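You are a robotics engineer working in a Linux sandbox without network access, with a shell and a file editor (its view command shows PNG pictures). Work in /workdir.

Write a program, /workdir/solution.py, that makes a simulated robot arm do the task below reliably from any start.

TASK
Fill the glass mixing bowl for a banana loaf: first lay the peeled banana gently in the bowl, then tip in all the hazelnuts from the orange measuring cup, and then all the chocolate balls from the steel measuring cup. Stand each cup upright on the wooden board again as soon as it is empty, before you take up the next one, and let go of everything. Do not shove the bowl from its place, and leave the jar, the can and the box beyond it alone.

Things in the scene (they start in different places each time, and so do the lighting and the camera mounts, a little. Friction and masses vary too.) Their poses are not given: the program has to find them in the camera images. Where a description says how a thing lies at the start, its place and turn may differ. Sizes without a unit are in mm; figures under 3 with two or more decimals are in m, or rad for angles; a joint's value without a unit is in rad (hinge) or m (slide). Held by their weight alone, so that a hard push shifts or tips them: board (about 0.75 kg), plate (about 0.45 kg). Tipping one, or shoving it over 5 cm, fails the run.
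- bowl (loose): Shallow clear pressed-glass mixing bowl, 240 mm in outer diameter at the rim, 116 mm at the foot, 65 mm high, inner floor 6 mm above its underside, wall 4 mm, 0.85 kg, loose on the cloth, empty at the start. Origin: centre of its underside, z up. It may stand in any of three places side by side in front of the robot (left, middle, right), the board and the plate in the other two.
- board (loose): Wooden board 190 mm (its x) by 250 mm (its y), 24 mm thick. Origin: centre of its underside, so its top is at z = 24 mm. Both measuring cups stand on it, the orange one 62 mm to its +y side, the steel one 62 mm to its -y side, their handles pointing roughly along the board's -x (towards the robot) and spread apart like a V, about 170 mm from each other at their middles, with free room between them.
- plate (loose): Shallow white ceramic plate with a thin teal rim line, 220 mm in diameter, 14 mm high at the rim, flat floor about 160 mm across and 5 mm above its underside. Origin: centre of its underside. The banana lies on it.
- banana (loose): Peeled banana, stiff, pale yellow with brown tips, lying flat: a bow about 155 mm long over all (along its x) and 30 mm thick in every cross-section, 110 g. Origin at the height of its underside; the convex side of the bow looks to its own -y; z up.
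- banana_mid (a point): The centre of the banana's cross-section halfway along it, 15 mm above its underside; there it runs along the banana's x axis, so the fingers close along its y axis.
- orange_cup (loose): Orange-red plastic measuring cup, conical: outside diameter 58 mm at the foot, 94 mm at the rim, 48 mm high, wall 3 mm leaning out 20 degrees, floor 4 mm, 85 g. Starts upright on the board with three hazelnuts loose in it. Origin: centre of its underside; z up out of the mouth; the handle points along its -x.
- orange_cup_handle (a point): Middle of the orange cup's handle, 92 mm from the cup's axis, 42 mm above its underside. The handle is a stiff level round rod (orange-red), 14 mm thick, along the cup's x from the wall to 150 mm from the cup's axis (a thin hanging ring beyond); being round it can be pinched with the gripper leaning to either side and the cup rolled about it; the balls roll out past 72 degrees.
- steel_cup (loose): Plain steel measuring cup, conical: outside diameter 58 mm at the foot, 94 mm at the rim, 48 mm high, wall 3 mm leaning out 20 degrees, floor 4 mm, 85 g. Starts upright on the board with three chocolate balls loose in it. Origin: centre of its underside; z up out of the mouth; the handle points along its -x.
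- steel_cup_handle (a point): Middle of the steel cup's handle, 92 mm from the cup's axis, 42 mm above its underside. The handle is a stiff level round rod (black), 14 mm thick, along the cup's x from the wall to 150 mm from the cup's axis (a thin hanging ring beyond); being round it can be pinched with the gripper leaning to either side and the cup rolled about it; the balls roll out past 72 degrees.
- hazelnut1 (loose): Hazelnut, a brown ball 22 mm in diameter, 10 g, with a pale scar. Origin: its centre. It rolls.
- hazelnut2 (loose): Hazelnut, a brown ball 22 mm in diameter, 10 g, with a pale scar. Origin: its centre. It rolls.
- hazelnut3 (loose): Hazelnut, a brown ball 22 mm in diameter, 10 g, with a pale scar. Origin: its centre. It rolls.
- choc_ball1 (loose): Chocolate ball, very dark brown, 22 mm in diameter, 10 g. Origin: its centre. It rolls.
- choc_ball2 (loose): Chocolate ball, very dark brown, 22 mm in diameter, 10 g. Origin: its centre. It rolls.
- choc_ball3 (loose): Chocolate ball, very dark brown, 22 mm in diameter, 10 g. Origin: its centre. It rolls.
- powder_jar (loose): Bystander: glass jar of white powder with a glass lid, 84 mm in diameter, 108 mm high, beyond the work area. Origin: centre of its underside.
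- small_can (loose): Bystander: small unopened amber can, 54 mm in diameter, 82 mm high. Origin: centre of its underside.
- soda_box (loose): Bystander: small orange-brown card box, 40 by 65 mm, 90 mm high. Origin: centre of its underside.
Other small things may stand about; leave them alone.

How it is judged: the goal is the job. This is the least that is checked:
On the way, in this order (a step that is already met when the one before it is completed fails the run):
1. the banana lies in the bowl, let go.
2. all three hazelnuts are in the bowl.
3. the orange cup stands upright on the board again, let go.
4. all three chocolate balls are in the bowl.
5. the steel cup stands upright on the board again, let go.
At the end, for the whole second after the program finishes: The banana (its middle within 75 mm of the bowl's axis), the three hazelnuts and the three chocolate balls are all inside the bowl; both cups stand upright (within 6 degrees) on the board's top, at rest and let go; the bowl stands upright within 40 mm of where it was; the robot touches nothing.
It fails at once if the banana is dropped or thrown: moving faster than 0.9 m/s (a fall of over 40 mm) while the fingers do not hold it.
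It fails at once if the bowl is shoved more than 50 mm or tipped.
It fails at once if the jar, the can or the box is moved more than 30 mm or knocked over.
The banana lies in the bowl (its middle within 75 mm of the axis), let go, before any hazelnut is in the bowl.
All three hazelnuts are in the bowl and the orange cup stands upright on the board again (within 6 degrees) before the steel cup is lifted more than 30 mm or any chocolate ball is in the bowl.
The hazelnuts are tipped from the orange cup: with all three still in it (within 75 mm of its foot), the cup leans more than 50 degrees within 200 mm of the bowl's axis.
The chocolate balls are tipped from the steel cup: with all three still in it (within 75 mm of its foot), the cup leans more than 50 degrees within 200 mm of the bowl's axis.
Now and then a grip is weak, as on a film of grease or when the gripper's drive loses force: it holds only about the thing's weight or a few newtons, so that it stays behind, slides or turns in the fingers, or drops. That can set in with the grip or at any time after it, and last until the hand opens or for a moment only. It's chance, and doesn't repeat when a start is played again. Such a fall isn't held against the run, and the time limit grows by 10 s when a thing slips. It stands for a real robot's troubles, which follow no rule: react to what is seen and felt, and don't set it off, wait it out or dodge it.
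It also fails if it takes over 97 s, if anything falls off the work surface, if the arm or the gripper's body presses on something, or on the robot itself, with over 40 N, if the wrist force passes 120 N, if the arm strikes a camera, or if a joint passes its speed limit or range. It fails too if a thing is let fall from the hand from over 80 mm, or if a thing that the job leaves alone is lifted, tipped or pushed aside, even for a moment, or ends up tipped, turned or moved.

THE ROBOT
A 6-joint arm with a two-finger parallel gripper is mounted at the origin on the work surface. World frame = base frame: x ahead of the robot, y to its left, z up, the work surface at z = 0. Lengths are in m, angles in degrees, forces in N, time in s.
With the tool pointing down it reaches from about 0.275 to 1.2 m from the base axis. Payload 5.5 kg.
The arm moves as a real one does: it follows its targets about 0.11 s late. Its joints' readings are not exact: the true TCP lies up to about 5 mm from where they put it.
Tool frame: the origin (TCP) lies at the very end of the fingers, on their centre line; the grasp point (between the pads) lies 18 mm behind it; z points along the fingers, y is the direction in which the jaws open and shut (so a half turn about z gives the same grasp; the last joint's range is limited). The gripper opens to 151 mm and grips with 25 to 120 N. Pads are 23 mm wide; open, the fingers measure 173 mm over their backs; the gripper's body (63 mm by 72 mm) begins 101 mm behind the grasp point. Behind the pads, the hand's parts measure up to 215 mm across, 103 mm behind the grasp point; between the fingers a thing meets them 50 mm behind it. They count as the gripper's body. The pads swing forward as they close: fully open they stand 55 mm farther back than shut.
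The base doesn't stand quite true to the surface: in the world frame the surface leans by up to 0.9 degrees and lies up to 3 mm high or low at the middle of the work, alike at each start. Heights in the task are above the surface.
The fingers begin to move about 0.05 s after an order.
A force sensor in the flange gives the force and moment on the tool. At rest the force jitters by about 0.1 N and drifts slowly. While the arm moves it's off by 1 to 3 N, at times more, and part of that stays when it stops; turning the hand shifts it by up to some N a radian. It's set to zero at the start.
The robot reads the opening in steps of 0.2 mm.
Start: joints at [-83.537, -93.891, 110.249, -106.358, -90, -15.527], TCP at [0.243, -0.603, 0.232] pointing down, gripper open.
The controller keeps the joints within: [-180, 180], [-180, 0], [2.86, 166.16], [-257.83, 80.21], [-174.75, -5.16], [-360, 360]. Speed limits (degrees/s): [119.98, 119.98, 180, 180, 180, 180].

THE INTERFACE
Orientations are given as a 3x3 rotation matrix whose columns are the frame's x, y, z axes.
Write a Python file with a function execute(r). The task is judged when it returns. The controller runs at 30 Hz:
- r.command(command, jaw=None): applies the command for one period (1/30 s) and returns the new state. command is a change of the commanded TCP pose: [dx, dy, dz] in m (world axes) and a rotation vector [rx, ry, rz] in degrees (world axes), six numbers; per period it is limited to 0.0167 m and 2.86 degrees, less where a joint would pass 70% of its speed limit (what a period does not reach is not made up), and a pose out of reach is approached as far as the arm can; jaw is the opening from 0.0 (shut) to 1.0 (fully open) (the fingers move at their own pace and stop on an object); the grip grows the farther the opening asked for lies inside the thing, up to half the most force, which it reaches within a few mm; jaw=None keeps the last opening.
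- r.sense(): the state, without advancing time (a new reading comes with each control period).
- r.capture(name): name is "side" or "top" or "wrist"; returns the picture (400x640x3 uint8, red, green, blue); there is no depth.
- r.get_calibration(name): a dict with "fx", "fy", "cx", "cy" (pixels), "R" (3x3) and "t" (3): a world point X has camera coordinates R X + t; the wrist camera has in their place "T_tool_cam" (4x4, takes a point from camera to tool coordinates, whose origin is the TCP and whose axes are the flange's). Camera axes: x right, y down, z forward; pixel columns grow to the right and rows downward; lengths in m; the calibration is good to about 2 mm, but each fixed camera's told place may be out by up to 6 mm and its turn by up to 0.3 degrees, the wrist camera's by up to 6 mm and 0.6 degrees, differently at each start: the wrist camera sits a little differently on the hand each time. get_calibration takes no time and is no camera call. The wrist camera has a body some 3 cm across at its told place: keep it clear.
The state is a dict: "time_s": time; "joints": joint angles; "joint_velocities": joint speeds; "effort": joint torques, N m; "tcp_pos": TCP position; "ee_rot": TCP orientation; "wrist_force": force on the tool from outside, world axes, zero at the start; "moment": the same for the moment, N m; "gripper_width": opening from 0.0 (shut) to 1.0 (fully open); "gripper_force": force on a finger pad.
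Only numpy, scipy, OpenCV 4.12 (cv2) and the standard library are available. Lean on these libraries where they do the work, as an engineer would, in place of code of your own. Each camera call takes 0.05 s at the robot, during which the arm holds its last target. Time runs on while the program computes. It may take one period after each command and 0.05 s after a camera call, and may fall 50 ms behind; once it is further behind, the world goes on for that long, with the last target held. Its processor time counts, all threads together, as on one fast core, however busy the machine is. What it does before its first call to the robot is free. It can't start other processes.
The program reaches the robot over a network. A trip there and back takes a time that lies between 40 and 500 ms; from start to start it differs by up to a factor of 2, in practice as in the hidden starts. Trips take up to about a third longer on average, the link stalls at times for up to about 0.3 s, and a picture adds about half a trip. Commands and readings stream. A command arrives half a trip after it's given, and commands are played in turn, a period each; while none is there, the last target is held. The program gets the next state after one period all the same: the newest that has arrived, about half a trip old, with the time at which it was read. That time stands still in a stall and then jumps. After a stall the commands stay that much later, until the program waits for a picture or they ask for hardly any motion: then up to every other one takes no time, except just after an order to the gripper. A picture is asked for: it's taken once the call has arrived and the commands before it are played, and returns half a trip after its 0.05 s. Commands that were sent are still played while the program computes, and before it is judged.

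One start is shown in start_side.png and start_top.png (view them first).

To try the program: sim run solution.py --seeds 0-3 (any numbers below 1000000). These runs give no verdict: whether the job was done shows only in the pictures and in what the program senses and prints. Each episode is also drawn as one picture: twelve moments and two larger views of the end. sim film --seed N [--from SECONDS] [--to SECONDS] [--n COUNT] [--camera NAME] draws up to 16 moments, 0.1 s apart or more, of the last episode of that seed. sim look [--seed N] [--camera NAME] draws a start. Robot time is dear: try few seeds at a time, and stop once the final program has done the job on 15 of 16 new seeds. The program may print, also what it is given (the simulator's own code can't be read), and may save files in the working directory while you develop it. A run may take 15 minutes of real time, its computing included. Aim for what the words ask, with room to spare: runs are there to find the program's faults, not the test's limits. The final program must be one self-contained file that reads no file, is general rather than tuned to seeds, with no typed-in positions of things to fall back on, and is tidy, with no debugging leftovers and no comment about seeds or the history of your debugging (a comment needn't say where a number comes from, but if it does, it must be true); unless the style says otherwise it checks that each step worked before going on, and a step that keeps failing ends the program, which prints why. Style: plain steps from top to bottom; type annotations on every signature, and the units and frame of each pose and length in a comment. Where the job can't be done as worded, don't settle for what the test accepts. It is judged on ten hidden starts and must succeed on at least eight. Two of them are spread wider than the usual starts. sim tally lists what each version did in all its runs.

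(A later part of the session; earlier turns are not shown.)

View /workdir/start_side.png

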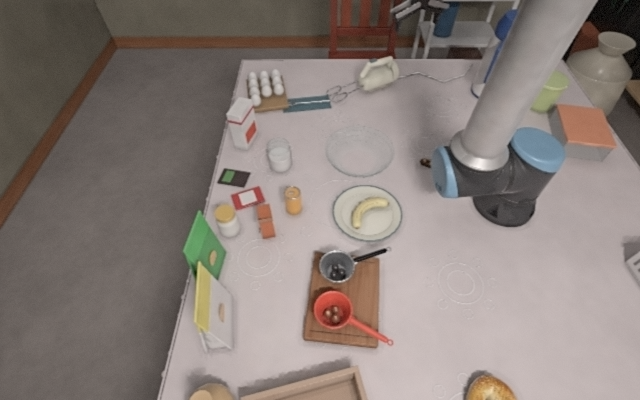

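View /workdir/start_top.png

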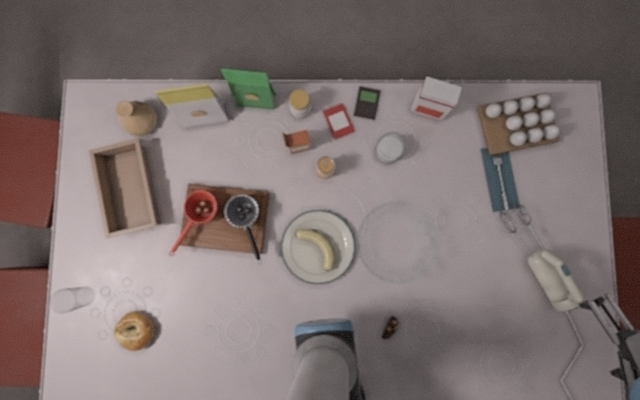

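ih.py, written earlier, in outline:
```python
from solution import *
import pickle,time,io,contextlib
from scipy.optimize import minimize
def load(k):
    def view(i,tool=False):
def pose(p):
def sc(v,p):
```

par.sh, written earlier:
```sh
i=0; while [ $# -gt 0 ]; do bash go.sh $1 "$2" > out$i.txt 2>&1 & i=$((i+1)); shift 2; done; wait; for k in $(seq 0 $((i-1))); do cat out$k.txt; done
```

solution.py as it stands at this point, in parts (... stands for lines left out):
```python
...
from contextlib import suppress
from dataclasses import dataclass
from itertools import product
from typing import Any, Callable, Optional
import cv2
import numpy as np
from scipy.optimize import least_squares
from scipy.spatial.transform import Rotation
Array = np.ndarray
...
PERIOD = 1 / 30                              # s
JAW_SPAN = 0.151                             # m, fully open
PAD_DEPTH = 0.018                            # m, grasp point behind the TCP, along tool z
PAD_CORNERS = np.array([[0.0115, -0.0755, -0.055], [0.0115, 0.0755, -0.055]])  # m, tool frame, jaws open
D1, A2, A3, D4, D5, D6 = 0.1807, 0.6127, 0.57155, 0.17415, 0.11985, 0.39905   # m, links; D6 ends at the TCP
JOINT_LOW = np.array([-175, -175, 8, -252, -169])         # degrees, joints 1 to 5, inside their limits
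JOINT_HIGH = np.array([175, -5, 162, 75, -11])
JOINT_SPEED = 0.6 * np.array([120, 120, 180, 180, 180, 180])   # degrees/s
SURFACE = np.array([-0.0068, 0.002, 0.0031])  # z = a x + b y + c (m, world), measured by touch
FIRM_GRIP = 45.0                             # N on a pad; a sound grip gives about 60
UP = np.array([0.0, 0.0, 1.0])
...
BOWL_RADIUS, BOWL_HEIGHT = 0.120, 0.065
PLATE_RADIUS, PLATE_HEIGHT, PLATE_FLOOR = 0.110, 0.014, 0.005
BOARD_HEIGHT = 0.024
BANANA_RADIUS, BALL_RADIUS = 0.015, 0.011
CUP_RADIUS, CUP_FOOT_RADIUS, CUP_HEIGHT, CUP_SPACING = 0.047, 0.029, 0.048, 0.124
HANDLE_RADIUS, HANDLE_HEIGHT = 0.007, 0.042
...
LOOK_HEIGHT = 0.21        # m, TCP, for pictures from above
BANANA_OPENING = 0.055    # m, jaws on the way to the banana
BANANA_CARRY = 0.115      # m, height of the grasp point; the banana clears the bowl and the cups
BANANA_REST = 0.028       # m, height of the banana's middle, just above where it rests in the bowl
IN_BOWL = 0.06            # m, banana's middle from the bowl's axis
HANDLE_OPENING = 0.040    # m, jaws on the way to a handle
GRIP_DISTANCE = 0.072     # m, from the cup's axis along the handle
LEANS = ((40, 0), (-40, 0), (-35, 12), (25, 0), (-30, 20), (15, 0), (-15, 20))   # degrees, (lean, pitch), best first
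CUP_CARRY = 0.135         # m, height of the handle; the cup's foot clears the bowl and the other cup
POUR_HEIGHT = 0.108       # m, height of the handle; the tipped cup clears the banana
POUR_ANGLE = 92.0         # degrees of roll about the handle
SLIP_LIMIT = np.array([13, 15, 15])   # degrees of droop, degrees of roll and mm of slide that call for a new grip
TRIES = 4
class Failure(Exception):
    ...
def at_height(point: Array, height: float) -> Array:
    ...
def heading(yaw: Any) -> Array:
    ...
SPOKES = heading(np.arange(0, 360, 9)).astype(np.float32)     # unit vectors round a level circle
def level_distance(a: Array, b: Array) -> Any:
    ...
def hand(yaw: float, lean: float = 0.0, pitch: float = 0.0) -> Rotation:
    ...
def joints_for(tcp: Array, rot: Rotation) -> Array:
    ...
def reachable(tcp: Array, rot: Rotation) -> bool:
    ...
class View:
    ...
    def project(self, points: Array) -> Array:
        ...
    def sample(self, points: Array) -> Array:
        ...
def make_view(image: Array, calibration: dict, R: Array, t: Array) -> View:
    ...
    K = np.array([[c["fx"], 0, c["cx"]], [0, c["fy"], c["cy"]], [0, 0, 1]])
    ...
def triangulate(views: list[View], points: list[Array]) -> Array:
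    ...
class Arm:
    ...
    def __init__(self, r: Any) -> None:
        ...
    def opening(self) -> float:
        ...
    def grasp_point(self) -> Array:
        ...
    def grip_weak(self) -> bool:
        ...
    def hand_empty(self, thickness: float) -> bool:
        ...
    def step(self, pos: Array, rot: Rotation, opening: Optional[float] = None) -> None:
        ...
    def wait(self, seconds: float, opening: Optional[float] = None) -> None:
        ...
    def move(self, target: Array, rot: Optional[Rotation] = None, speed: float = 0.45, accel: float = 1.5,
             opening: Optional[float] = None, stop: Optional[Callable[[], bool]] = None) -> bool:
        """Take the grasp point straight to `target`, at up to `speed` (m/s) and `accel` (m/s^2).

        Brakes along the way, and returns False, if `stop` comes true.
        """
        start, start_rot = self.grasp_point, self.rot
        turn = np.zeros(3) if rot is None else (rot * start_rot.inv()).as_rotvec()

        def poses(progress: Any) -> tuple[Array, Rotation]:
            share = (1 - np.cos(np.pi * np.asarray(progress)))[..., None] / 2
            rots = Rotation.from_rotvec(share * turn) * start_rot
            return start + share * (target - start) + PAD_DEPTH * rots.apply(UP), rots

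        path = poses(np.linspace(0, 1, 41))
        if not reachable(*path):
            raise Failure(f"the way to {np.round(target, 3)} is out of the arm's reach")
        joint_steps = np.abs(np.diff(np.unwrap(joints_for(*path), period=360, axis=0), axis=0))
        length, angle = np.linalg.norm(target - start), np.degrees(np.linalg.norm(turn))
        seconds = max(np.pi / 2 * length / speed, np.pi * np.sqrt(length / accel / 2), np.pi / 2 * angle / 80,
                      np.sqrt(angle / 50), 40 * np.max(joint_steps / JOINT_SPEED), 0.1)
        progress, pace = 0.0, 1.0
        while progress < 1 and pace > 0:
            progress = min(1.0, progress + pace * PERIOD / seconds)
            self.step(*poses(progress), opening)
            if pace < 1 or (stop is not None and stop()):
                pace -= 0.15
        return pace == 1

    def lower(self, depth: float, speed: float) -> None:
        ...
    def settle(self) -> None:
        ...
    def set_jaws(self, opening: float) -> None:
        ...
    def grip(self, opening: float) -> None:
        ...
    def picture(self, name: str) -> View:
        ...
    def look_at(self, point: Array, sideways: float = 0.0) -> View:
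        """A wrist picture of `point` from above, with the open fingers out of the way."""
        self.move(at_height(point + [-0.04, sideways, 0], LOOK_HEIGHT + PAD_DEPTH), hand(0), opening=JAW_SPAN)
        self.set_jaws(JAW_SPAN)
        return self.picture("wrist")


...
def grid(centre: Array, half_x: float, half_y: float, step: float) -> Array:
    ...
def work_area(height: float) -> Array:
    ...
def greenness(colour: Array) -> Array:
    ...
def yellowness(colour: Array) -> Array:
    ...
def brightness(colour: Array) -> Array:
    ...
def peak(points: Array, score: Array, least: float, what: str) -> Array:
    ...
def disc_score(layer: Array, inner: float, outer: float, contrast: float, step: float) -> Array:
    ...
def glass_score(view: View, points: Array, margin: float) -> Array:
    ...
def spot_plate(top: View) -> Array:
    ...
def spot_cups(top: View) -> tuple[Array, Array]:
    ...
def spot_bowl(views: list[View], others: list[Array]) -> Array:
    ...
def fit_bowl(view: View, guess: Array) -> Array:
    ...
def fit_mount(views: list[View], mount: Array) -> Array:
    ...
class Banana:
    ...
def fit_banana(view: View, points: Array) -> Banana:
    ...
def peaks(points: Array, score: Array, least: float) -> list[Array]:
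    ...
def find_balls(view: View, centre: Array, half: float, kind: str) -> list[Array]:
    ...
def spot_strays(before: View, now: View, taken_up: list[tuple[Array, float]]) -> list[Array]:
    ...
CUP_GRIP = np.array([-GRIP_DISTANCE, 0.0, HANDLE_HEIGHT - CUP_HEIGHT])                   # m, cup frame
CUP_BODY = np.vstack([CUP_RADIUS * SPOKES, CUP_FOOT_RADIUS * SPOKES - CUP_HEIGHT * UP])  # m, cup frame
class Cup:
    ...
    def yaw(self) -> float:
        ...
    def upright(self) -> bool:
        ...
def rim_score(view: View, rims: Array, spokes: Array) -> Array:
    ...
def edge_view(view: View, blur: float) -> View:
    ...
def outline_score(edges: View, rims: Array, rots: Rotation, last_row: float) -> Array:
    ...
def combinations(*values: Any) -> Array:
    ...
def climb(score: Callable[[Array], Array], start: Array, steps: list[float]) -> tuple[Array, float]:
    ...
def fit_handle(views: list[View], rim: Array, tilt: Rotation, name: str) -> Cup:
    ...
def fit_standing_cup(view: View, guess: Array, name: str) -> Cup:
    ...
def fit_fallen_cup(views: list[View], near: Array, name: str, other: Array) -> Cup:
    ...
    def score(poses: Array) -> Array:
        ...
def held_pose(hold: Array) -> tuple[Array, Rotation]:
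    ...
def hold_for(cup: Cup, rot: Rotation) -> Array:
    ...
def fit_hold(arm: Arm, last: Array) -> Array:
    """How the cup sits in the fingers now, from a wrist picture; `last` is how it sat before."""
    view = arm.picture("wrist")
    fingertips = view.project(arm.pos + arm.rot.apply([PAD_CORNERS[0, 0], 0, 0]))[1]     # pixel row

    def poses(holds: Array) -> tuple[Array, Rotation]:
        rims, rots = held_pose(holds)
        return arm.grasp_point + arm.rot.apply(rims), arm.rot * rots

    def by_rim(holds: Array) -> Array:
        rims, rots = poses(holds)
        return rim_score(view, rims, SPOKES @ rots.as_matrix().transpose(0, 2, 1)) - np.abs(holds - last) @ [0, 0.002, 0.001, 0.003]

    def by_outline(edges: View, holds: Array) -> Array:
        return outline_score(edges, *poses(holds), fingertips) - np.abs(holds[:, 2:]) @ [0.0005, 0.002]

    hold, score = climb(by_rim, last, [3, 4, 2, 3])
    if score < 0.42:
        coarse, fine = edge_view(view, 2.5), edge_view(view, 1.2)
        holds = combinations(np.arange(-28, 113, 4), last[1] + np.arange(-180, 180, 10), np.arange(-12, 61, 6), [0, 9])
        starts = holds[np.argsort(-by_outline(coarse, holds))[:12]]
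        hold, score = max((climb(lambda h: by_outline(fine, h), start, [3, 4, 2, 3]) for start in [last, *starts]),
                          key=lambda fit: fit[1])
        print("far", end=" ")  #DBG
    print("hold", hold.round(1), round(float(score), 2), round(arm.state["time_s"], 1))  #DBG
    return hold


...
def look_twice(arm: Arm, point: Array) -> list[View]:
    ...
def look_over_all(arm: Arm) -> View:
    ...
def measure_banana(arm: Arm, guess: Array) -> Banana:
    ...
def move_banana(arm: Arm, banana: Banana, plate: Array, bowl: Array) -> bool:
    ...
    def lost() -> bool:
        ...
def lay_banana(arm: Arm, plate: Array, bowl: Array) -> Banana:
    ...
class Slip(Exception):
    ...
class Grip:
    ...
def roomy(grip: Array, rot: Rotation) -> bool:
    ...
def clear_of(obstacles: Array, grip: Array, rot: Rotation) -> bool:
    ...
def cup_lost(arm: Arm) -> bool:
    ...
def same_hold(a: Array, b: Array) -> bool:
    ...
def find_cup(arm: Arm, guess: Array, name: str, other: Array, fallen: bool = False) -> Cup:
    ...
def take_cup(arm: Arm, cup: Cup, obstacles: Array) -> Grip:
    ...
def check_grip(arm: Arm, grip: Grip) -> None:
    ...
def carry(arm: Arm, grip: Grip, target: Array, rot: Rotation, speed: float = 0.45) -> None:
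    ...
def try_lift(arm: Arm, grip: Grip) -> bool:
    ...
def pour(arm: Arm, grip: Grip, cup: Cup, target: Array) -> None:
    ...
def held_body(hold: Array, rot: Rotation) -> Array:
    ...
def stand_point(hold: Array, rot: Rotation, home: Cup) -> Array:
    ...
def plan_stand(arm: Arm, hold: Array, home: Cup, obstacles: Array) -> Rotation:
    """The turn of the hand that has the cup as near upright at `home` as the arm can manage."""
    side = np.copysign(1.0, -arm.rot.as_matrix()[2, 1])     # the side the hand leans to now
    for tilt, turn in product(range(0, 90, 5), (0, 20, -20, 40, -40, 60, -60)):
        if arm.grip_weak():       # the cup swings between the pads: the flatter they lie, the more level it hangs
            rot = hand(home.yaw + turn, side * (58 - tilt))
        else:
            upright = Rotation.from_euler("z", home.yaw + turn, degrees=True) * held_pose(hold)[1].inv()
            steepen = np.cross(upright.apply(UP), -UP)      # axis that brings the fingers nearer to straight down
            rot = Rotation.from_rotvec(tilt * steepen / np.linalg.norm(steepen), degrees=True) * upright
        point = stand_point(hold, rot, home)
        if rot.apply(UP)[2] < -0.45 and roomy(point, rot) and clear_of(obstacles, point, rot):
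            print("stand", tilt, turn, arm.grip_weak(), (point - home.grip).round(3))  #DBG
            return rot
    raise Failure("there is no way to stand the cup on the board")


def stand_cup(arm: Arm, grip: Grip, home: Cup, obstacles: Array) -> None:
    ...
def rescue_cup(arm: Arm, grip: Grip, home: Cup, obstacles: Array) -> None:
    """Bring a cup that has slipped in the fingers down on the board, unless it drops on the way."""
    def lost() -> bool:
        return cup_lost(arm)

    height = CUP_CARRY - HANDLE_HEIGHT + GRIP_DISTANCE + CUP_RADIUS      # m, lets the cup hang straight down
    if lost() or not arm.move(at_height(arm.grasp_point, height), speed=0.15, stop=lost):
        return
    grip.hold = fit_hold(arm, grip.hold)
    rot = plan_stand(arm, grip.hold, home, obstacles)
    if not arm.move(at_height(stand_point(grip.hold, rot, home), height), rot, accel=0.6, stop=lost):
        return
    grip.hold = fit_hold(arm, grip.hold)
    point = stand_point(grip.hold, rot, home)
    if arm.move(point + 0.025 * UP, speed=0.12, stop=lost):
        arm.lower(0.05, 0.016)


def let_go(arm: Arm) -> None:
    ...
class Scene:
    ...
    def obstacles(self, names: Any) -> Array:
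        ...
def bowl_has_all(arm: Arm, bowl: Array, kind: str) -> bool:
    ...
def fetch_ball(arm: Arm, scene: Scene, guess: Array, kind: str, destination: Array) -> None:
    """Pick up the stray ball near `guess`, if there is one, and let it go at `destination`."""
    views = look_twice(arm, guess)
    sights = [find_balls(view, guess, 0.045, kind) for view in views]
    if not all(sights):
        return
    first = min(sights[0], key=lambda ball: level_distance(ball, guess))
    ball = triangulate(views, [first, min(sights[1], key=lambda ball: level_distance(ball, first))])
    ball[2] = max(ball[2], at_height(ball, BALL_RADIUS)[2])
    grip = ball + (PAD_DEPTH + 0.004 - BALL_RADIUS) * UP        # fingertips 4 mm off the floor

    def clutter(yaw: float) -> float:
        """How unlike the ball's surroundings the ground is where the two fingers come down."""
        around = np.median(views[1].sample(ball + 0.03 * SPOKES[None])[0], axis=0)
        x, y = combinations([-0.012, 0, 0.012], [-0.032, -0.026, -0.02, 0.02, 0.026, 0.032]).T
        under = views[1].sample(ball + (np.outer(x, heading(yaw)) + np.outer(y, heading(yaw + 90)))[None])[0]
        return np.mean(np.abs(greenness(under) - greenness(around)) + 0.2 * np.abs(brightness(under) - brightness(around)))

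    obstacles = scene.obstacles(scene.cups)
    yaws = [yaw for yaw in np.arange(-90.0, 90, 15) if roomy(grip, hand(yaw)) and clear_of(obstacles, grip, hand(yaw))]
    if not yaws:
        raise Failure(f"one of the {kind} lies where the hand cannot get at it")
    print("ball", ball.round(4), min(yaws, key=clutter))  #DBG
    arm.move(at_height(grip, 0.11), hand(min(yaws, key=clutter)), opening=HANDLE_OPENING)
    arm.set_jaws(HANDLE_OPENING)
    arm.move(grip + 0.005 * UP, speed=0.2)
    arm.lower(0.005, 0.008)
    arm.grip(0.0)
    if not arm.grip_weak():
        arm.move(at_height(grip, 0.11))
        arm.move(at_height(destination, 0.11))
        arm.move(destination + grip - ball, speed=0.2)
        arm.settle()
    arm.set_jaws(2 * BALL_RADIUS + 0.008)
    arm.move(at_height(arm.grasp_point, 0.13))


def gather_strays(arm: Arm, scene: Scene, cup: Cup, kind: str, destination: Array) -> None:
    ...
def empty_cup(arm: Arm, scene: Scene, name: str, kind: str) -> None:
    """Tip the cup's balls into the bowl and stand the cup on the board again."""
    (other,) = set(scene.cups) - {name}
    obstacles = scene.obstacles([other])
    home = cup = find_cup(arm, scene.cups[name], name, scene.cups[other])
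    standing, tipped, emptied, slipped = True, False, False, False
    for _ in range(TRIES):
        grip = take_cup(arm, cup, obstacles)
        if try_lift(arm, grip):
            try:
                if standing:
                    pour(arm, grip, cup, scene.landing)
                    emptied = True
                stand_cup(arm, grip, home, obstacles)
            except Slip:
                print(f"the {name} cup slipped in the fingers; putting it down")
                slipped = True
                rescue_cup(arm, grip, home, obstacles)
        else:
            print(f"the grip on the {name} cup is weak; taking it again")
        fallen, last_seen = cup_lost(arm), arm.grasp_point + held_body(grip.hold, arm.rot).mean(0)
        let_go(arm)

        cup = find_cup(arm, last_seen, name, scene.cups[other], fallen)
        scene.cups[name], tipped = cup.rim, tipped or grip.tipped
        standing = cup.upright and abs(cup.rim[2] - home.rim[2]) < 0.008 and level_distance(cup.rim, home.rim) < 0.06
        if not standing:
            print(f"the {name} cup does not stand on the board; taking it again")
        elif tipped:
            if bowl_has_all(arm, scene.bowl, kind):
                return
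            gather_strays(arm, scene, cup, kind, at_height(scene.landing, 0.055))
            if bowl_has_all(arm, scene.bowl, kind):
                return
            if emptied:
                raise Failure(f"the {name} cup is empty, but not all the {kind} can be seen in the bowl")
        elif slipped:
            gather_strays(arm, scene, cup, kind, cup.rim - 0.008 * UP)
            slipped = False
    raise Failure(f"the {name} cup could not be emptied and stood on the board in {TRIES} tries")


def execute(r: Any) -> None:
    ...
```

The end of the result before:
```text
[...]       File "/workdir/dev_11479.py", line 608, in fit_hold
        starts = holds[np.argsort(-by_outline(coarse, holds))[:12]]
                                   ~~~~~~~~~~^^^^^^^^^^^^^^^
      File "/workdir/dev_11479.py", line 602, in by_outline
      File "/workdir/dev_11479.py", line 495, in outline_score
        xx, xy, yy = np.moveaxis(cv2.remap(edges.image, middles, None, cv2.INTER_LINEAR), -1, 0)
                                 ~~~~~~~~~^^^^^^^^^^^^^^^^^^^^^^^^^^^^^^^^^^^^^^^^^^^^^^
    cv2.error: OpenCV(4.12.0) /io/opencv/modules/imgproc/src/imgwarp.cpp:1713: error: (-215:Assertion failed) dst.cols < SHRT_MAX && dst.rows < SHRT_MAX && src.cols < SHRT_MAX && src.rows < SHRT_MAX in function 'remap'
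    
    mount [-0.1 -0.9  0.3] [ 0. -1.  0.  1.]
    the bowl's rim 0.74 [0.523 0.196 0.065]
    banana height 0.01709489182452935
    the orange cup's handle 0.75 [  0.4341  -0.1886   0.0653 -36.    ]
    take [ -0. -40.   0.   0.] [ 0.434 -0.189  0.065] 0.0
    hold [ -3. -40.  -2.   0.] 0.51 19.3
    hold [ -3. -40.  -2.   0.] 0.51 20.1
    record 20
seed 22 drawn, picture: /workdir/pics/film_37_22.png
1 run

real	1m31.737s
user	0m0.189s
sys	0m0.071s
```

```bash
cd /workdir; sed -i 's/np.arange(-180, 180, 10), np.arange(-12, 61, 6)/np.arange(-180, 180, 12), np.arange(-12, 61, 6)/' solution.py; wc -l solution.py; grep -E "^(def|class) " solution.py | cut -d'(' -f1 | sort | uniq -d; cat > t.py <<'E'
from ih import load,np,time,cv2,pickle
from solution import *
class A(Arm):
    def __init__(s,st,v): s.state=st; s.pos=st['tcp_pos']; s.rot=Rotation.from_matrix(st['ee_rot']); s.v=v
    def picture(s,n): return s.v
ims=[]
def draw(im,v,P):
    for p in v.project(P): cv2.circle(im,tuple(p.round().astype(int).tolist()),1,(0,255,0))
for k,ts,ls in ((11,(21.8,23.9,25.9,60.2,61.9),(-40,-40,-40,40,40)),(12,(28.2,30.1,31.7),(-40,)*3),(17,(50.4,53.2),(40,40)),(19,(51.7,55.3,57.4,60),(40,)*4),(20,(99,),(-40,)),(21,(99,),(40,)),(22,(99,),(40,)),(23,(99,),(40,))):
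    pics,view=load(k)
    for t,l in zip(ts,ls):
        i=int(np.argmin([abs(p[3]['time_s']-t) for p in pics])); a=A(pics[i][3],view(i)); t0=time.time(); h=fit_hold(a,np.array([0,l,0,0.]))
        im=pics[i][1][...,::-1].copy(); draw(im,a.v,a.grasp_point+held_body(h,a.rot))
        ims.append(cv2.resize(im[:280,220:460],None,fx=1.3,fy=1.3))
cv2.imwrite('w.png',np.vstack([np.hstack(ims[i:i+6]) for i in (0,6,12)]))
E
python3 t.py
```

View /workdir/w.png

```text
1016 solution.py
far hold [ 89.5 -68.    6.5   0. ] 0.48 22.0
far hold [ 94.2 -71.    0.    0. ] 0.48 24.1
far hold [ 95.  -71.   11.5   0. ] 0.55 26.1
far hold [ 76. 109.   7.   0.] 0.55 60.4
far hold [ 75.2 112.    5.    0. ] 0.46 62.1
far hold [ 18. -64.   1.   0.] 0.45 28.4
far hold [  73.5 -101.    -6.     0. ] 0.47 30.3
far hold [ 72.5 -75.   18.    0. ] 0.43 31.9
far hold [-25.5  50.    1.    0.8] 0.4 50.6
far hold [ 73. -77.  -2.   0.] 0.41 53.4
hold [10.5 38.   0.   5.2] 0.43 51.9
far hold [ 56.2 -10.    4.    0. ] 0.53 55.4
far hold [112.5  60.   23.    0. ] 0.36 57.6
far hold [105.   49.    4.5  -1.5] 0.35 60.2
far hold [  97.5 -198.    30.5    0. ] 0.53 21.6
far hold [ 88.  124.    7.5   0. ] 0.54 46.5
far hold [ 49. -30.   1.   0.] 0.49 47.6
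far hold [ 73.5 139.   25.5  -2.2] 0.43 50.1
```

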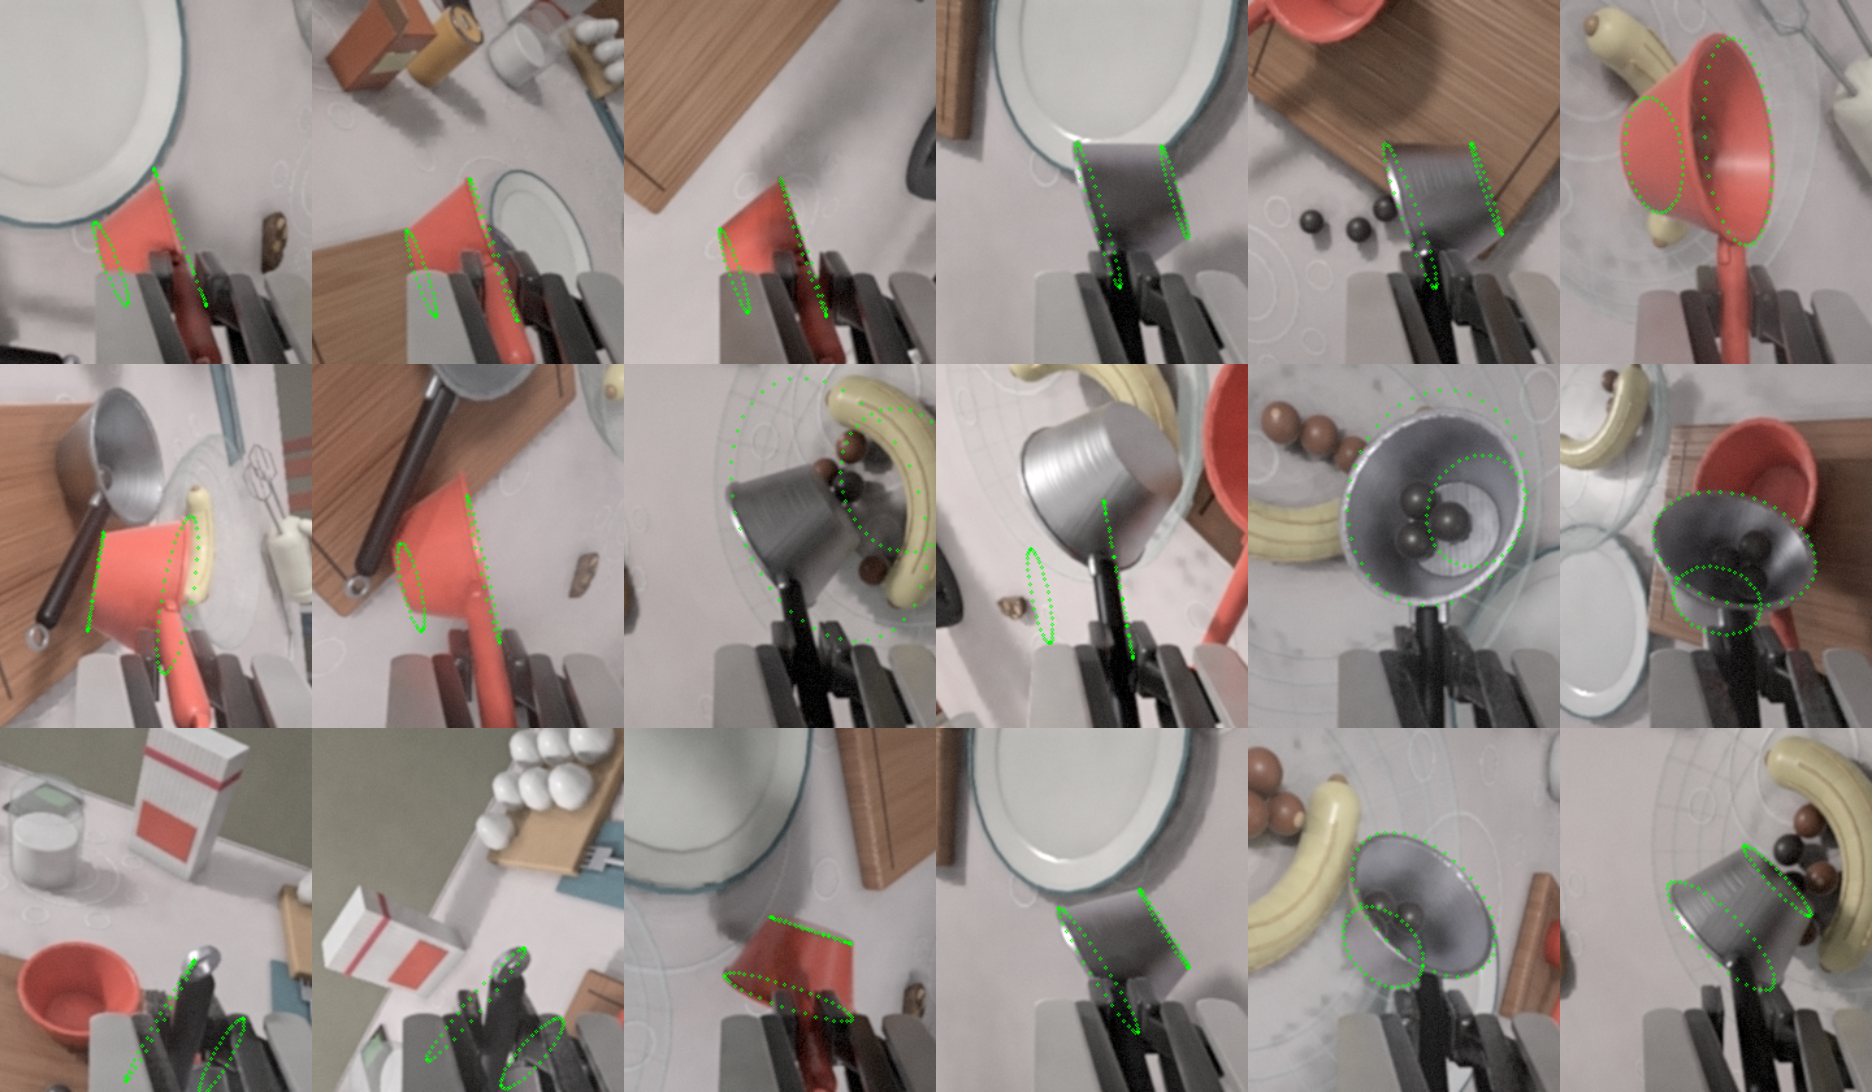

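```bash
cd /workdir; python3 - <<'E'
s=open('solution.py').read()
s=s.replace("if score < 0.42:\n        coarse","if score < 0.45:\n        coarse")
s=s.replace('''        print("far", end=" ")  #DBG
''','''        print("far", end=" ")  #DBG
        if score < 0.42:      # not to be made out: most likely it hangs from the fingers
            hold = np.array([85.0, np.copysign(80, last[1]), 15, 0])
''')
s=s.replace("        arm.lower(0.05, 0.016)","        arm.lower(max(arm.grasp_point[2] - home.grip[2], 0.035), 0.016)")
open('solution.py','w').write(s)
E
time bash par.sh 5 "(3,2.8,0.25,13.9)" 20 "(3,5.2,99,13.8)" 21 "(3,10,99,13.8)" 22 "(2,2.4,0.6,24)"
```

```text
seed 5: ran (64.47 s, 0.92 s of it while the program computed)
  peaks (forces smoothed over 0.04 s; joint_speed as a share of its limit): {'wrist_N': 14.07, 'joint_speed': 0.6}
  printed:
    mount [-6.1 -1.5 -0.3] [-0.   0.7  0.  -0.7]
    the bowl's rim 0.93 [ 0.407  -0.366   0.0646]
    banana height 0.019016219440497542
    the orange cup's handle 0.75 [  0.4382   0.3264   0.0663 -33.75  ]
    take [ -0. -40.   0.   0.] [0.438 0.326 0.066] 0.0
    hold [ -2.2 -41.   -1.    0. ] 0.54 19.7
    hold [ -2.2 -41.   -0.5   0. ] 0.56 20.6
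    hold [ -0.8 -41.   -1.5   0. ] 0.57 23.1
    hold [  0.8 -40.    0.   -3.8] 0.62 25.9
    hold [  0.8 -40.   -0.5  -3.8] 0.54 28.1
    stand 0 0 False [-0.001 -0.001  0.   ]
    hold [ -1.5 -42.    0.   -3.8] 0.54 30.7
    touched [0.00642805 0.00962025 0.06509264]
    the orange cup's handle 0.75 [  0.438    0.3255   0.0663 -33.    ]
    1.0 1.0 0.83 balls; next 0.0
    the steel cup's handle 0.92 [ 0.433   0.128   0.0661 30.    ]
    take [-0. 40.  0.  0.] [0.433 0.128 0.066] 0.0
    hold [-3.  40.  -0.5  3. ] 0.65 43.8
    hold [-3.  42.  -0.5  2.2] 0.59 44.7
    far hold [ 88.  123.   11.5   0. ] 0.54 46.3
    the steel cup slipped in the fingers; putting it down
    far hold [ 88. 123.   8.   0.] 0.53 47.7
    stand 30 40 False [ 0.044 -0.008  0.049]
    far hold [ 88.8 123.    2.5   0. ] 0.5 50.1
    touched [-0.00495335 -0.01495788  0.1103687 ]
    the steel cup's handle 0.98 [4.913e-01 7.980e-02 6.610e-02 8.175e+01]
    1.0 1.0 0.97 0.94 0.87 balls; next 0.79
    looking for one of the chocolate balls on the table
    0.7 balls; next 0.07
    0.66 balls; next 0.14
    stopped: one of the chocolate balls lies where the hand cannot get at it
    record 26
seed 5 drawn, picture: /workdir/pics/film_40_5.png
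1 run
seed 20: ran (50.91 s, 0.61 s of it while the program computed)
  peaks (forces smoothed over 0.04 s; joint_speed as a share of its limit): {'wrist_N': 15.16, 'joint_speed': 0.59}
  printed:
    mount [-2.2 -0.1  4.4] [-0.  -0.5  0.   0.5]
    the bowl's rim 0.77 [0.505  0.242  0.0652]
    banana height 0.021756747903461836
    the orange cup's handle 0.63 [  0.4945  -0.1951   0.0649 -30.75  ]
    take [ -0. -40.   0.   0.] [ 0.494 -0.195  0.065] 0.0
    hold [ -3. -41.   2.   0.] 0.49 19.8
    hold [  0.  -41.    2.   -4.5] 0.57 20.6
    hold [  0.8 -39.    1.5  -3. ] 0.56 22.6
    hold [  0.8 -40.    2.   -3.8] 0.66 25.3
    hold [  0.8 -41.    1.5  -5.2] 0.56 27.5
    stand 0 0 False [-0.002 -0.003  0.   ]
    hold [  0.  -41.    1.   -5.2] 0.55 29.5
    touched [0.00591575 0.00994348 0.06563776]
    the orange cup's handle 0.62 [  0.4937  -0.1994   0.0648 -31.5   ]
    0.98 0.97 0.93 balls; next 0.0
    the steel cup's handle 0.85 [ 0.4792 -0.3791  0.0647 18.75  ]
    take [-0. 40.  0.  0.] [ 0.479 -0.379  0.065] 0.0
    hold [ 1.5 40.   1.5  0. ] 0.77 41.6
    hold [ 1.5 40.   1.5  0.8] 0.75 42.4
    hold [ 1.5 40.   1.5  0.8] 0.69 44.8
    far hold [ 49.5 -30.    1.5   0. ] 0.49 47.5
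    the steel cup slipped in the fingers; putting it down
    far hold [ 64.  -53.   -2.    0.8] 0.47 49.1
    stand 0 60 True [0.022 0.024 0.043]
    stopped: the way to [ 0.501 -0.355  0.211] is out of the arm's reach
    record 25
seed 20 drawn, picture: /workdir/pics/film_42_20.png
1 run
seed 21: ran (65.19 s, 0.57 s of it while the program computed)
  peaks (forces smoothed over 0.04 s; joint_speed as a share of its limit): {'wrist_N': 12.81, 'joint_speed': 0.58}
  printed:
    mount [-4.  -0.6  3.9] [ 0.   0.3 -0.  -0.3]
    the bowl's rim 0.84 [0.509  0.316  0.0653]
    banana height 0.019698807970025177
    the orange cup's handle 0.72 [  0.5431  -0.1186   0.0647 -23.25  ]
    take [  0. -40.   0.   0.] [ 0.543 -0.119  0.065] 0.0
    hold [  0. -40.  -2.  -3.] 0.46 20.2
    hold [ -0.7 -40.   -1.5  -2.2] 0.56 21.0
    hold [  0.  -38.   -1.5  -2.2] 0.52 23.1
    hold [  0.  -39.   -1.5  -3. ] 0.65 25.8
    hold [  1.5 -37.   -2.   -3. ] 0.49 27.9
    stand 0 0 False [-0.    -0.001 -0.   ]
    hold [ -0.7 -40.   -2.   -3. ] 0.52 30.0
    touched [0.00456726 0.01063058 0.06492255]
    the orange cup's handle 0.71 [  0.5422  -0.1208   0.0647 -22.5   ]
    1.0 1.0 0.92 balls; next 0.0
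    the steel cup's handle 0.97 [ 0.5561 -0.3082  0.0644 30.75  ]
    take [-0. 40.  0.  0.] [ 0.556 -0.308  0.064] 0.0
    hold [ 0.7 40.   1.5  1.5] 0.75 42.2
    hold [ 0.7 39.   1.5  3. ] 0.73 43.1
    hold [-0. 41.  1.  3.] 0.68 45.5
    hold [ 0.7 38.   0.5  3. ] 0.51 48.1
    hold [-0. 43.  1.  3.] 0.67 50.3
    stand 0 0 False [-0.001  0.001 -0.   ]
    far hold [70.5 72.   0.5  0.8] 0.5 52.0
    the steel cup slipped in the fingers; putting it down
    far hold [69.  71.  -4.   7.5] 0.54 53.4
    stand 0 0 True [ 0.074 -0.005  0.046]
    hold [66.8 71.  -6.   6.8] 0.46 55.4
    touched [ 0.00780482 -0.01311872  0.10971037]
    the steel cup's handle 0.99 [ 6.198e-01 -3.332e-01  6.440e-02  9.375e+01]
    0.54 0.52 0.44 balls; next 0.15
    done: the bowl is filled and both cups stand on the board
    record 27
seed 21 drawn, picture: /workdir/pics/film_41_21.png
1 run
seed 22: ran (27.65 s, 0.72 s of it while the program computed)
  peaks (forces smoothed over 0.04 s; joint_speed as a share of its limit): {'wrist_N': 11.98, 'joint_speed': 0.59}
  printed:
    mount [-0.1 -0.9  0.3] [ 0. -1.  0.  1.]
    the bowl's rim 0.74 [0.523 0.196 0.065]
    banana height 0.01709489182452935
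    the orange cup's handle 0.75 [  0.4341  -0.1886   0.0653 -36.    ]
    take [ -0. -40.   0.   0.] [ 0.434 -0.189  0.065] 0.0
    hold [ -3. -40.  -2.   0.] 0.51 19.3
    hold [ -3. -40.  -2.   0.] 0.51 20.1
    far hold [ 85. -80.  15.   0.] 0.32 21.5
    the orange cup slipped in the fingers; putting it down
    the orange cup 0.36 [ 3.8800e-01 -1.7730e-01  6.1400e-02 -9.5765e+00 -8.2245e+01]
    stopped: cannot see the orange cup's handle (score 0.27)
    record 24
seed 22 drawn, picture: /workdir/pics/film_39_22.png
1 run

real	1m48.108s
user	0m0.175s
sys	0m0.083s
```

```bash
cd /workdir; python3 - <<'E'
import pickle,cv2,numpy as np
ims=[]
for k,idx in ((24,(-3,-2,-1)),(26,(-3,-2,-1))):
    log,pics=pickle.load(open(f'data/r{k}.pkl','rb'))
    ims+=[pics[i][1][...,::-1] for i in idx]
cv2.imwrite('w.png',np.vstack([np.hstack(ims[i:i+3]) for i in (0,3)]))
E
```

View /workdir/w.png

View /workdir/pics/film_41_21.png

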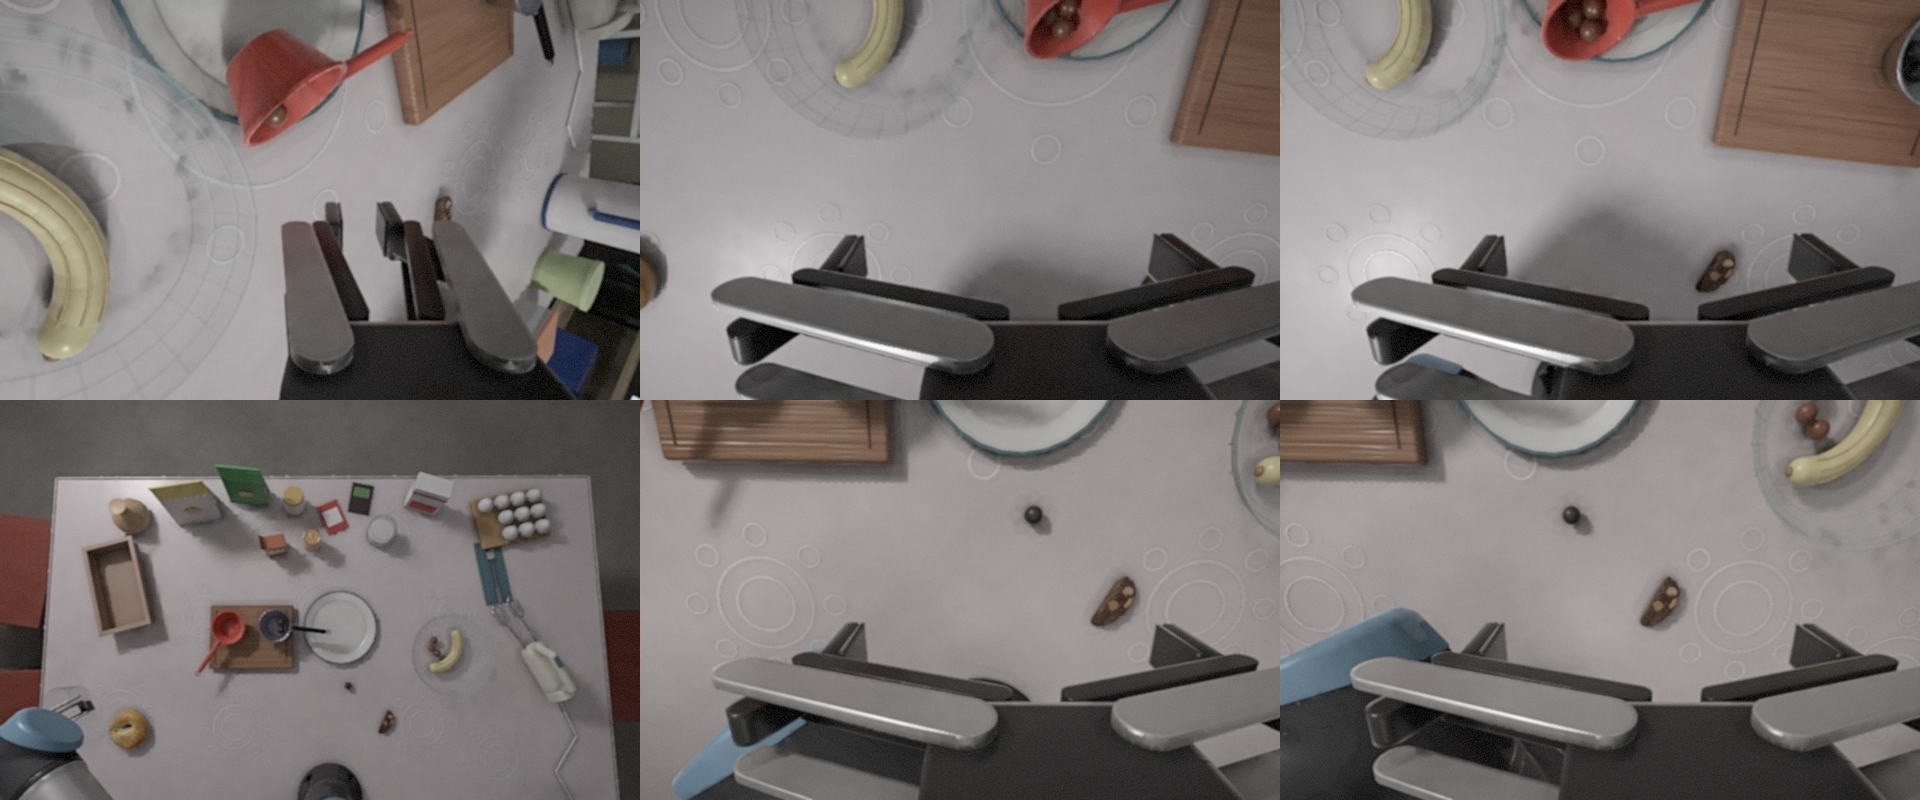

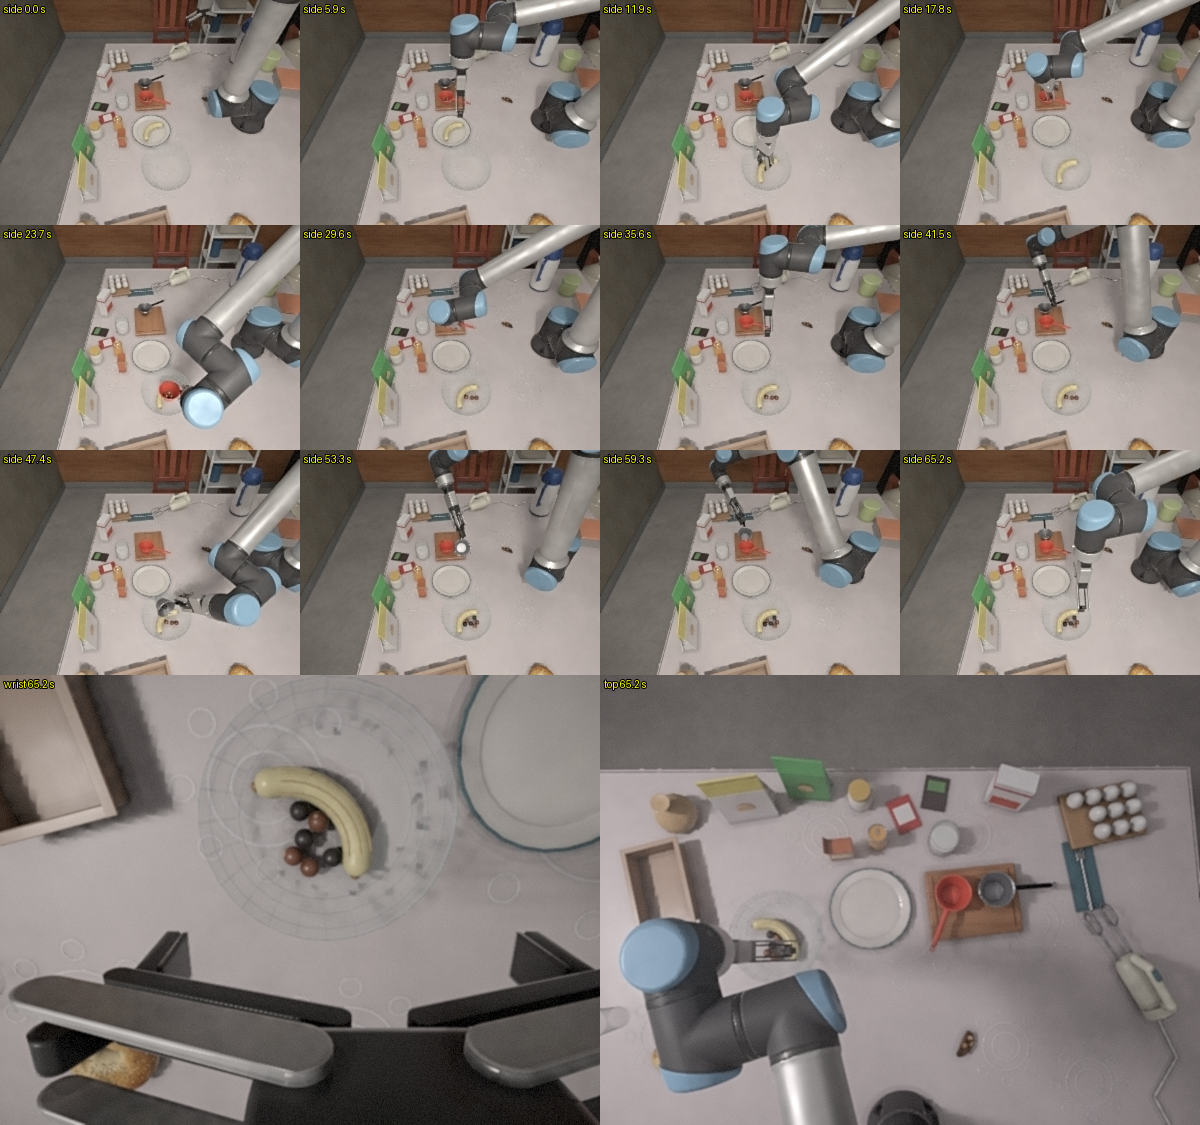

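```bash
cd /workdir; python3 - <<'E'
s=open('solution.py').read()
a=s.index('        start, start_rot = self.grasp_point'); b=s.index('        joint_steps =')
s=s[:a]+'''        start, start_rot = self.grasp_point, self.rot
        turn = np.zeros(3) if rot is None else (rot * start_rot.inv()).as_rotvec()

        def poses(progress: Any, bow: float) -> tuple[Array, Rotation]:
            share = (1 - np.cos(np.pi * np.asarray(progress)))[..., None] / 2
            rots = Rotation.from_rotvec(share * turn) * start_rot
            point = start + share * (target - start) + 4 * share * (1 - share) * [bow, 0, 0]
            return point + PAD_DEPTH * rots.apply(UP), rots

        for bow in (0.0, 0.04, 0.08, 0.12):       # m; the way bends outwards where it would pass too near the base
            path = poses(np.linspace(0, 1, 41), bow)
            if reachable(*path):
                break
        else:
            raise Failure(f"the way to {np.round(target, 3)} is out of the arm's reach")
'''+s[b:]
s=s.replace("self.step(*poses(progress), opening)","self.step(*poses(progress, bow), opening)")
s=s.replace("length, angle = np.linalg.norm(target - start), np","length, angle = np.linalg.norm(target - start) + 2 * bow, np")
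s=s.replace("Take the grasp point straight to","Take the grasp point to")
s=s.replace('''        self.move(at_height(point + [-0.04, sideways, 0], LOOK_HEIGHT + PAD_DEPTH), hand(0), opening=JAW_SPAN)
''','''        x, y = point[0] - 0.04, point[1] + sideways
        x = max(x, np.sqrt(max(0.3**2 - y**2, 0.2**2)))       # no nearer to the base than the arm can fold
        self.move(at_height(np.array([x, y]), LOOK_HEIGHT + PAD_DEPTH), hand(0), opening=JAW_SPAN)
''')
s=s.replace("if roomy(grip, hand(yaw)) and clear_of","if clear_of")
s=s.replace('''        fallen, last_seen = cup_lost(arm), arm.grasp_point + held_body(grip.hold, arm.rot).mean(0)
''','''        fallen = cup_lost(arm)
        last_seen = arm.grasp_point + held_body(grip.taken if fallen else grip.hold, arm.rot).mean(0)
''')
s=s.replace('''    for tilt, turn in product(range(0, 90, 5), (0, 20, -20, 40, -40, 60, -60)):
        if arm.grip_weak():''','''    for tilt, turn in product(range(0, 120, 5), (0, 20, -20, 40, -40)):
        if arm.grip_weak():''')
open('solution.py','w').write(s)
E
cat > mock.py <<'E'
import solution as S, numpy as np, io, contextlib, collections
from solution import *
rng=np.random.default_rng(0)
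class M(Arm):
    def __init__(s,p):
        s.pos=p; s.rot=hand(0); s.t=0; s.minr=9; s.maxx=0; s.state=dict(gripper_force=60,gripper_width=.1,wrist_force=np.zeros(3)); s.spin=0
    def step(s,p,R,o=None):
        s.pos,s.rot=p,R; s.t+=PERIOD; s.minr=min(s.minr,np.hypot(*(p-D6*R.apply(UP))[:2]))
    def settle(s): pass
    def set_jaws(s,o): pass
    def picture(s,n): pass
    def lower(s,d,v): s.pos=s.pos-.5*d*UP
S.fit_hold=lambda arm,last:last
res=collections.Counter(); leans=collections.Counter(); mr=[]
for n in range(300):
    ys=np.array([.3,0,-.3])+rng.uniform(-.1,.1)+rng.uniform(-.035,.035,3); rng.shuffle(ys)
    bx=rng.uniform(.39,.66); by=rng.uniform(-14,14); B=np.array([bx,ys[0],0]); bowl=at_height([rng.uniform(.38,.67),ys[1]],.065)
    loc=Rotation.from_euler('z',-by,degrees=True).apply(bowl-B)
    if np.hypot(max(abs(loc[0])-.095,0),max(abs(loc[1])-.125,0))<.12: continue
    cups={}
    for name,sg in (('orange',1),('steel',-1)):
        rim=at_height(B+.03*heading(by)+sg*.062*heading(by+90),.072); R=Rotation.from_euler('z',by-sg*rng.uniform(20,33),degrees=True); cups[name]=Cup(rim,R,rim+R.apply(CUP_GRIP))
    sc=Scene(None,bowl,bowl+.015*heading(rng.uniform(0,360)),{k:c.rim for k,c in cups.items()})
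    for name,other in (('orange','steel'),('steel','orange')):
        a=M(at_height(bowl,.21)); c=cups[name]; ob=sc.obstacles([other]); st='look'
        try:
          with contextlib.redirect_stdout(io.StringIO()):
            a.look_at(c.rim-[.03,0,0]); st='take'; g=take_cup(a,c,ob); leans[tuple(g.taken[:2].round().tolist())]+=1; st='pour'; try_lift(a,g); pour(a,g,c,sc.landing); st='stand'; stand_cup(a,g,c,ob); st='letgo'; let_go(a); a.look_at(c.rim-[.03,0,0]); a.look_at(bowl)
          res['ok']+=1; mr.append(a.minr)
        except Failure as e: res[st]+=1; print(name,st,e,c.rim.round(2),round(c.yaw),bowl.round(2))
print(res,leans,np.sort(mr)[:10].round(3))
E
time python3 mock.py; cat > t.py <<'E'
from ih import load,np,time,cv2,pickle
from solution import *
pics,view=load(26); V=[make_view(p[1],p[2],p[2]['R'],p[2]['t']) for p in pics if p[0]=='top']
import solution; op=solution.peaks; solution.peaks=lambda *a:(print(np.round(op(*a),3)),[])[1]
spot_strays(*V,[(np.array([.407,-.366,0]),.09)])
E
python3 t.py
```

```text
orange pour there is no way to tip the cup over the bowl [ 0.52 -0.26  0.07] -22 [ 0.4  -0.03  0.07]
orange pour there is no way to tip the cup over the bowl [0.47 0.33 0.07] -18 [ 0.38 -0.05  0.07]
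steel pour there is no way to tip the cup over the bowl [0.48 0.21 0.07] 25 [ 0.38 -0.05  0.07]
orange pour there is no way to tip the cup over the bowl [0.7  0.39 0.07] -35 [0.39 0.03 0.07]
steel pour there is no way to tip the cup over the bowl [0.67 0.27 0.07] 10 [0.39 0.03 0.07]
steel take there is no way to reach the handle [ 0.69 -0.05  0.07] 42 [ 0.65 -0.24  0.06]
orange pour there is no way to tip the cup over the bowl [0.43 0.42 0.07] -16 [0.38 0.07 0.07]
steel pour there is no way to tip the cup over the bowl [0.44 0.3  0.07] 25 [0.38 0.07 0.07]
orange pour there is no way to tip the cup over the bowl [0.43 0.39 0.07] -13 [0.38 0.02 0.07]
steel pour there is no way to tip the cup over the bowl [0.46 0.27 0.07] 34 [0.38 0.02 0.07]
orange pour there is no way to tip the cup over the bowl [ 0.56 -0.18  0.07] -16 [0.39 0.07 0.07]
steel pour there is no way to tip the cup over the bowl [ 0.57 -0.3   0.07] 30 [0.39 0.07 0.07]
orange pour there is no way to tip the cup over the bowl [ 0.57 -0.21  0.07] -36 [0.41 0.07 0.07]
steel pour there is no way to tip the cup over the bowl [ 0.54 -0.34  0.07] 18 [0.41 0.07 0.07]
orange pour there is no way to tip the cup over the bowl [0.67 0.41 0.07] -36 [0.39 0.04 0.07]
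steel pour there is no way to tip the cup over the bowl [0.64 0.29 0.07] 12 [0.39 0.04 0.07]
Counter({'ok': 572, 'pour': 15, 'take': 1}) Counter({(-0.0, -40.0): 297, (0.0, 40.0): 280, (-12.0, 35.0): 6, (-12.0, -35.0): 3, (-20.0, 30.0): 1}) [0.328 0.329 0.33  0.33  0.33  0.331 0.331 0.331 0.332 0.332]
1.0 1.0 1.0 1.0 1.0 1.0 1.0 1.0 1.0 0.98 0.98 0.97 0.95 0.94 0.88 0.87 0.86 balls; next 0.79
[[ 0.3 -0.1  0. ]
 [ 0.4  0.2  0. ]
 [ 0.5  0.   0. ]
 [ 0.5  0.1  0. ]
 [ 0.5  0.2  0. ]
 [ 0.5  0.3  0. ]
 [ 0.5  0.3  0. ]
 [ 0.5  0.2  0. ]
 [ 0.5  0.1  0. ]
 [ 0.5  0.   0. ]
 [ 0.5  0.1  0. ]
 [ 0.5  0.2  0. ]
 [ 0.5  0.2  0. ]
 [ 0.3 -0.1  0. ]
 [ 0.5  0.1  0. ]
 [ 0.4  0.1  0. ]
 [ 0.5  0.1  0. ]]

real	0m14.004s
user	0m14.353s
sys	0m0.084s
```

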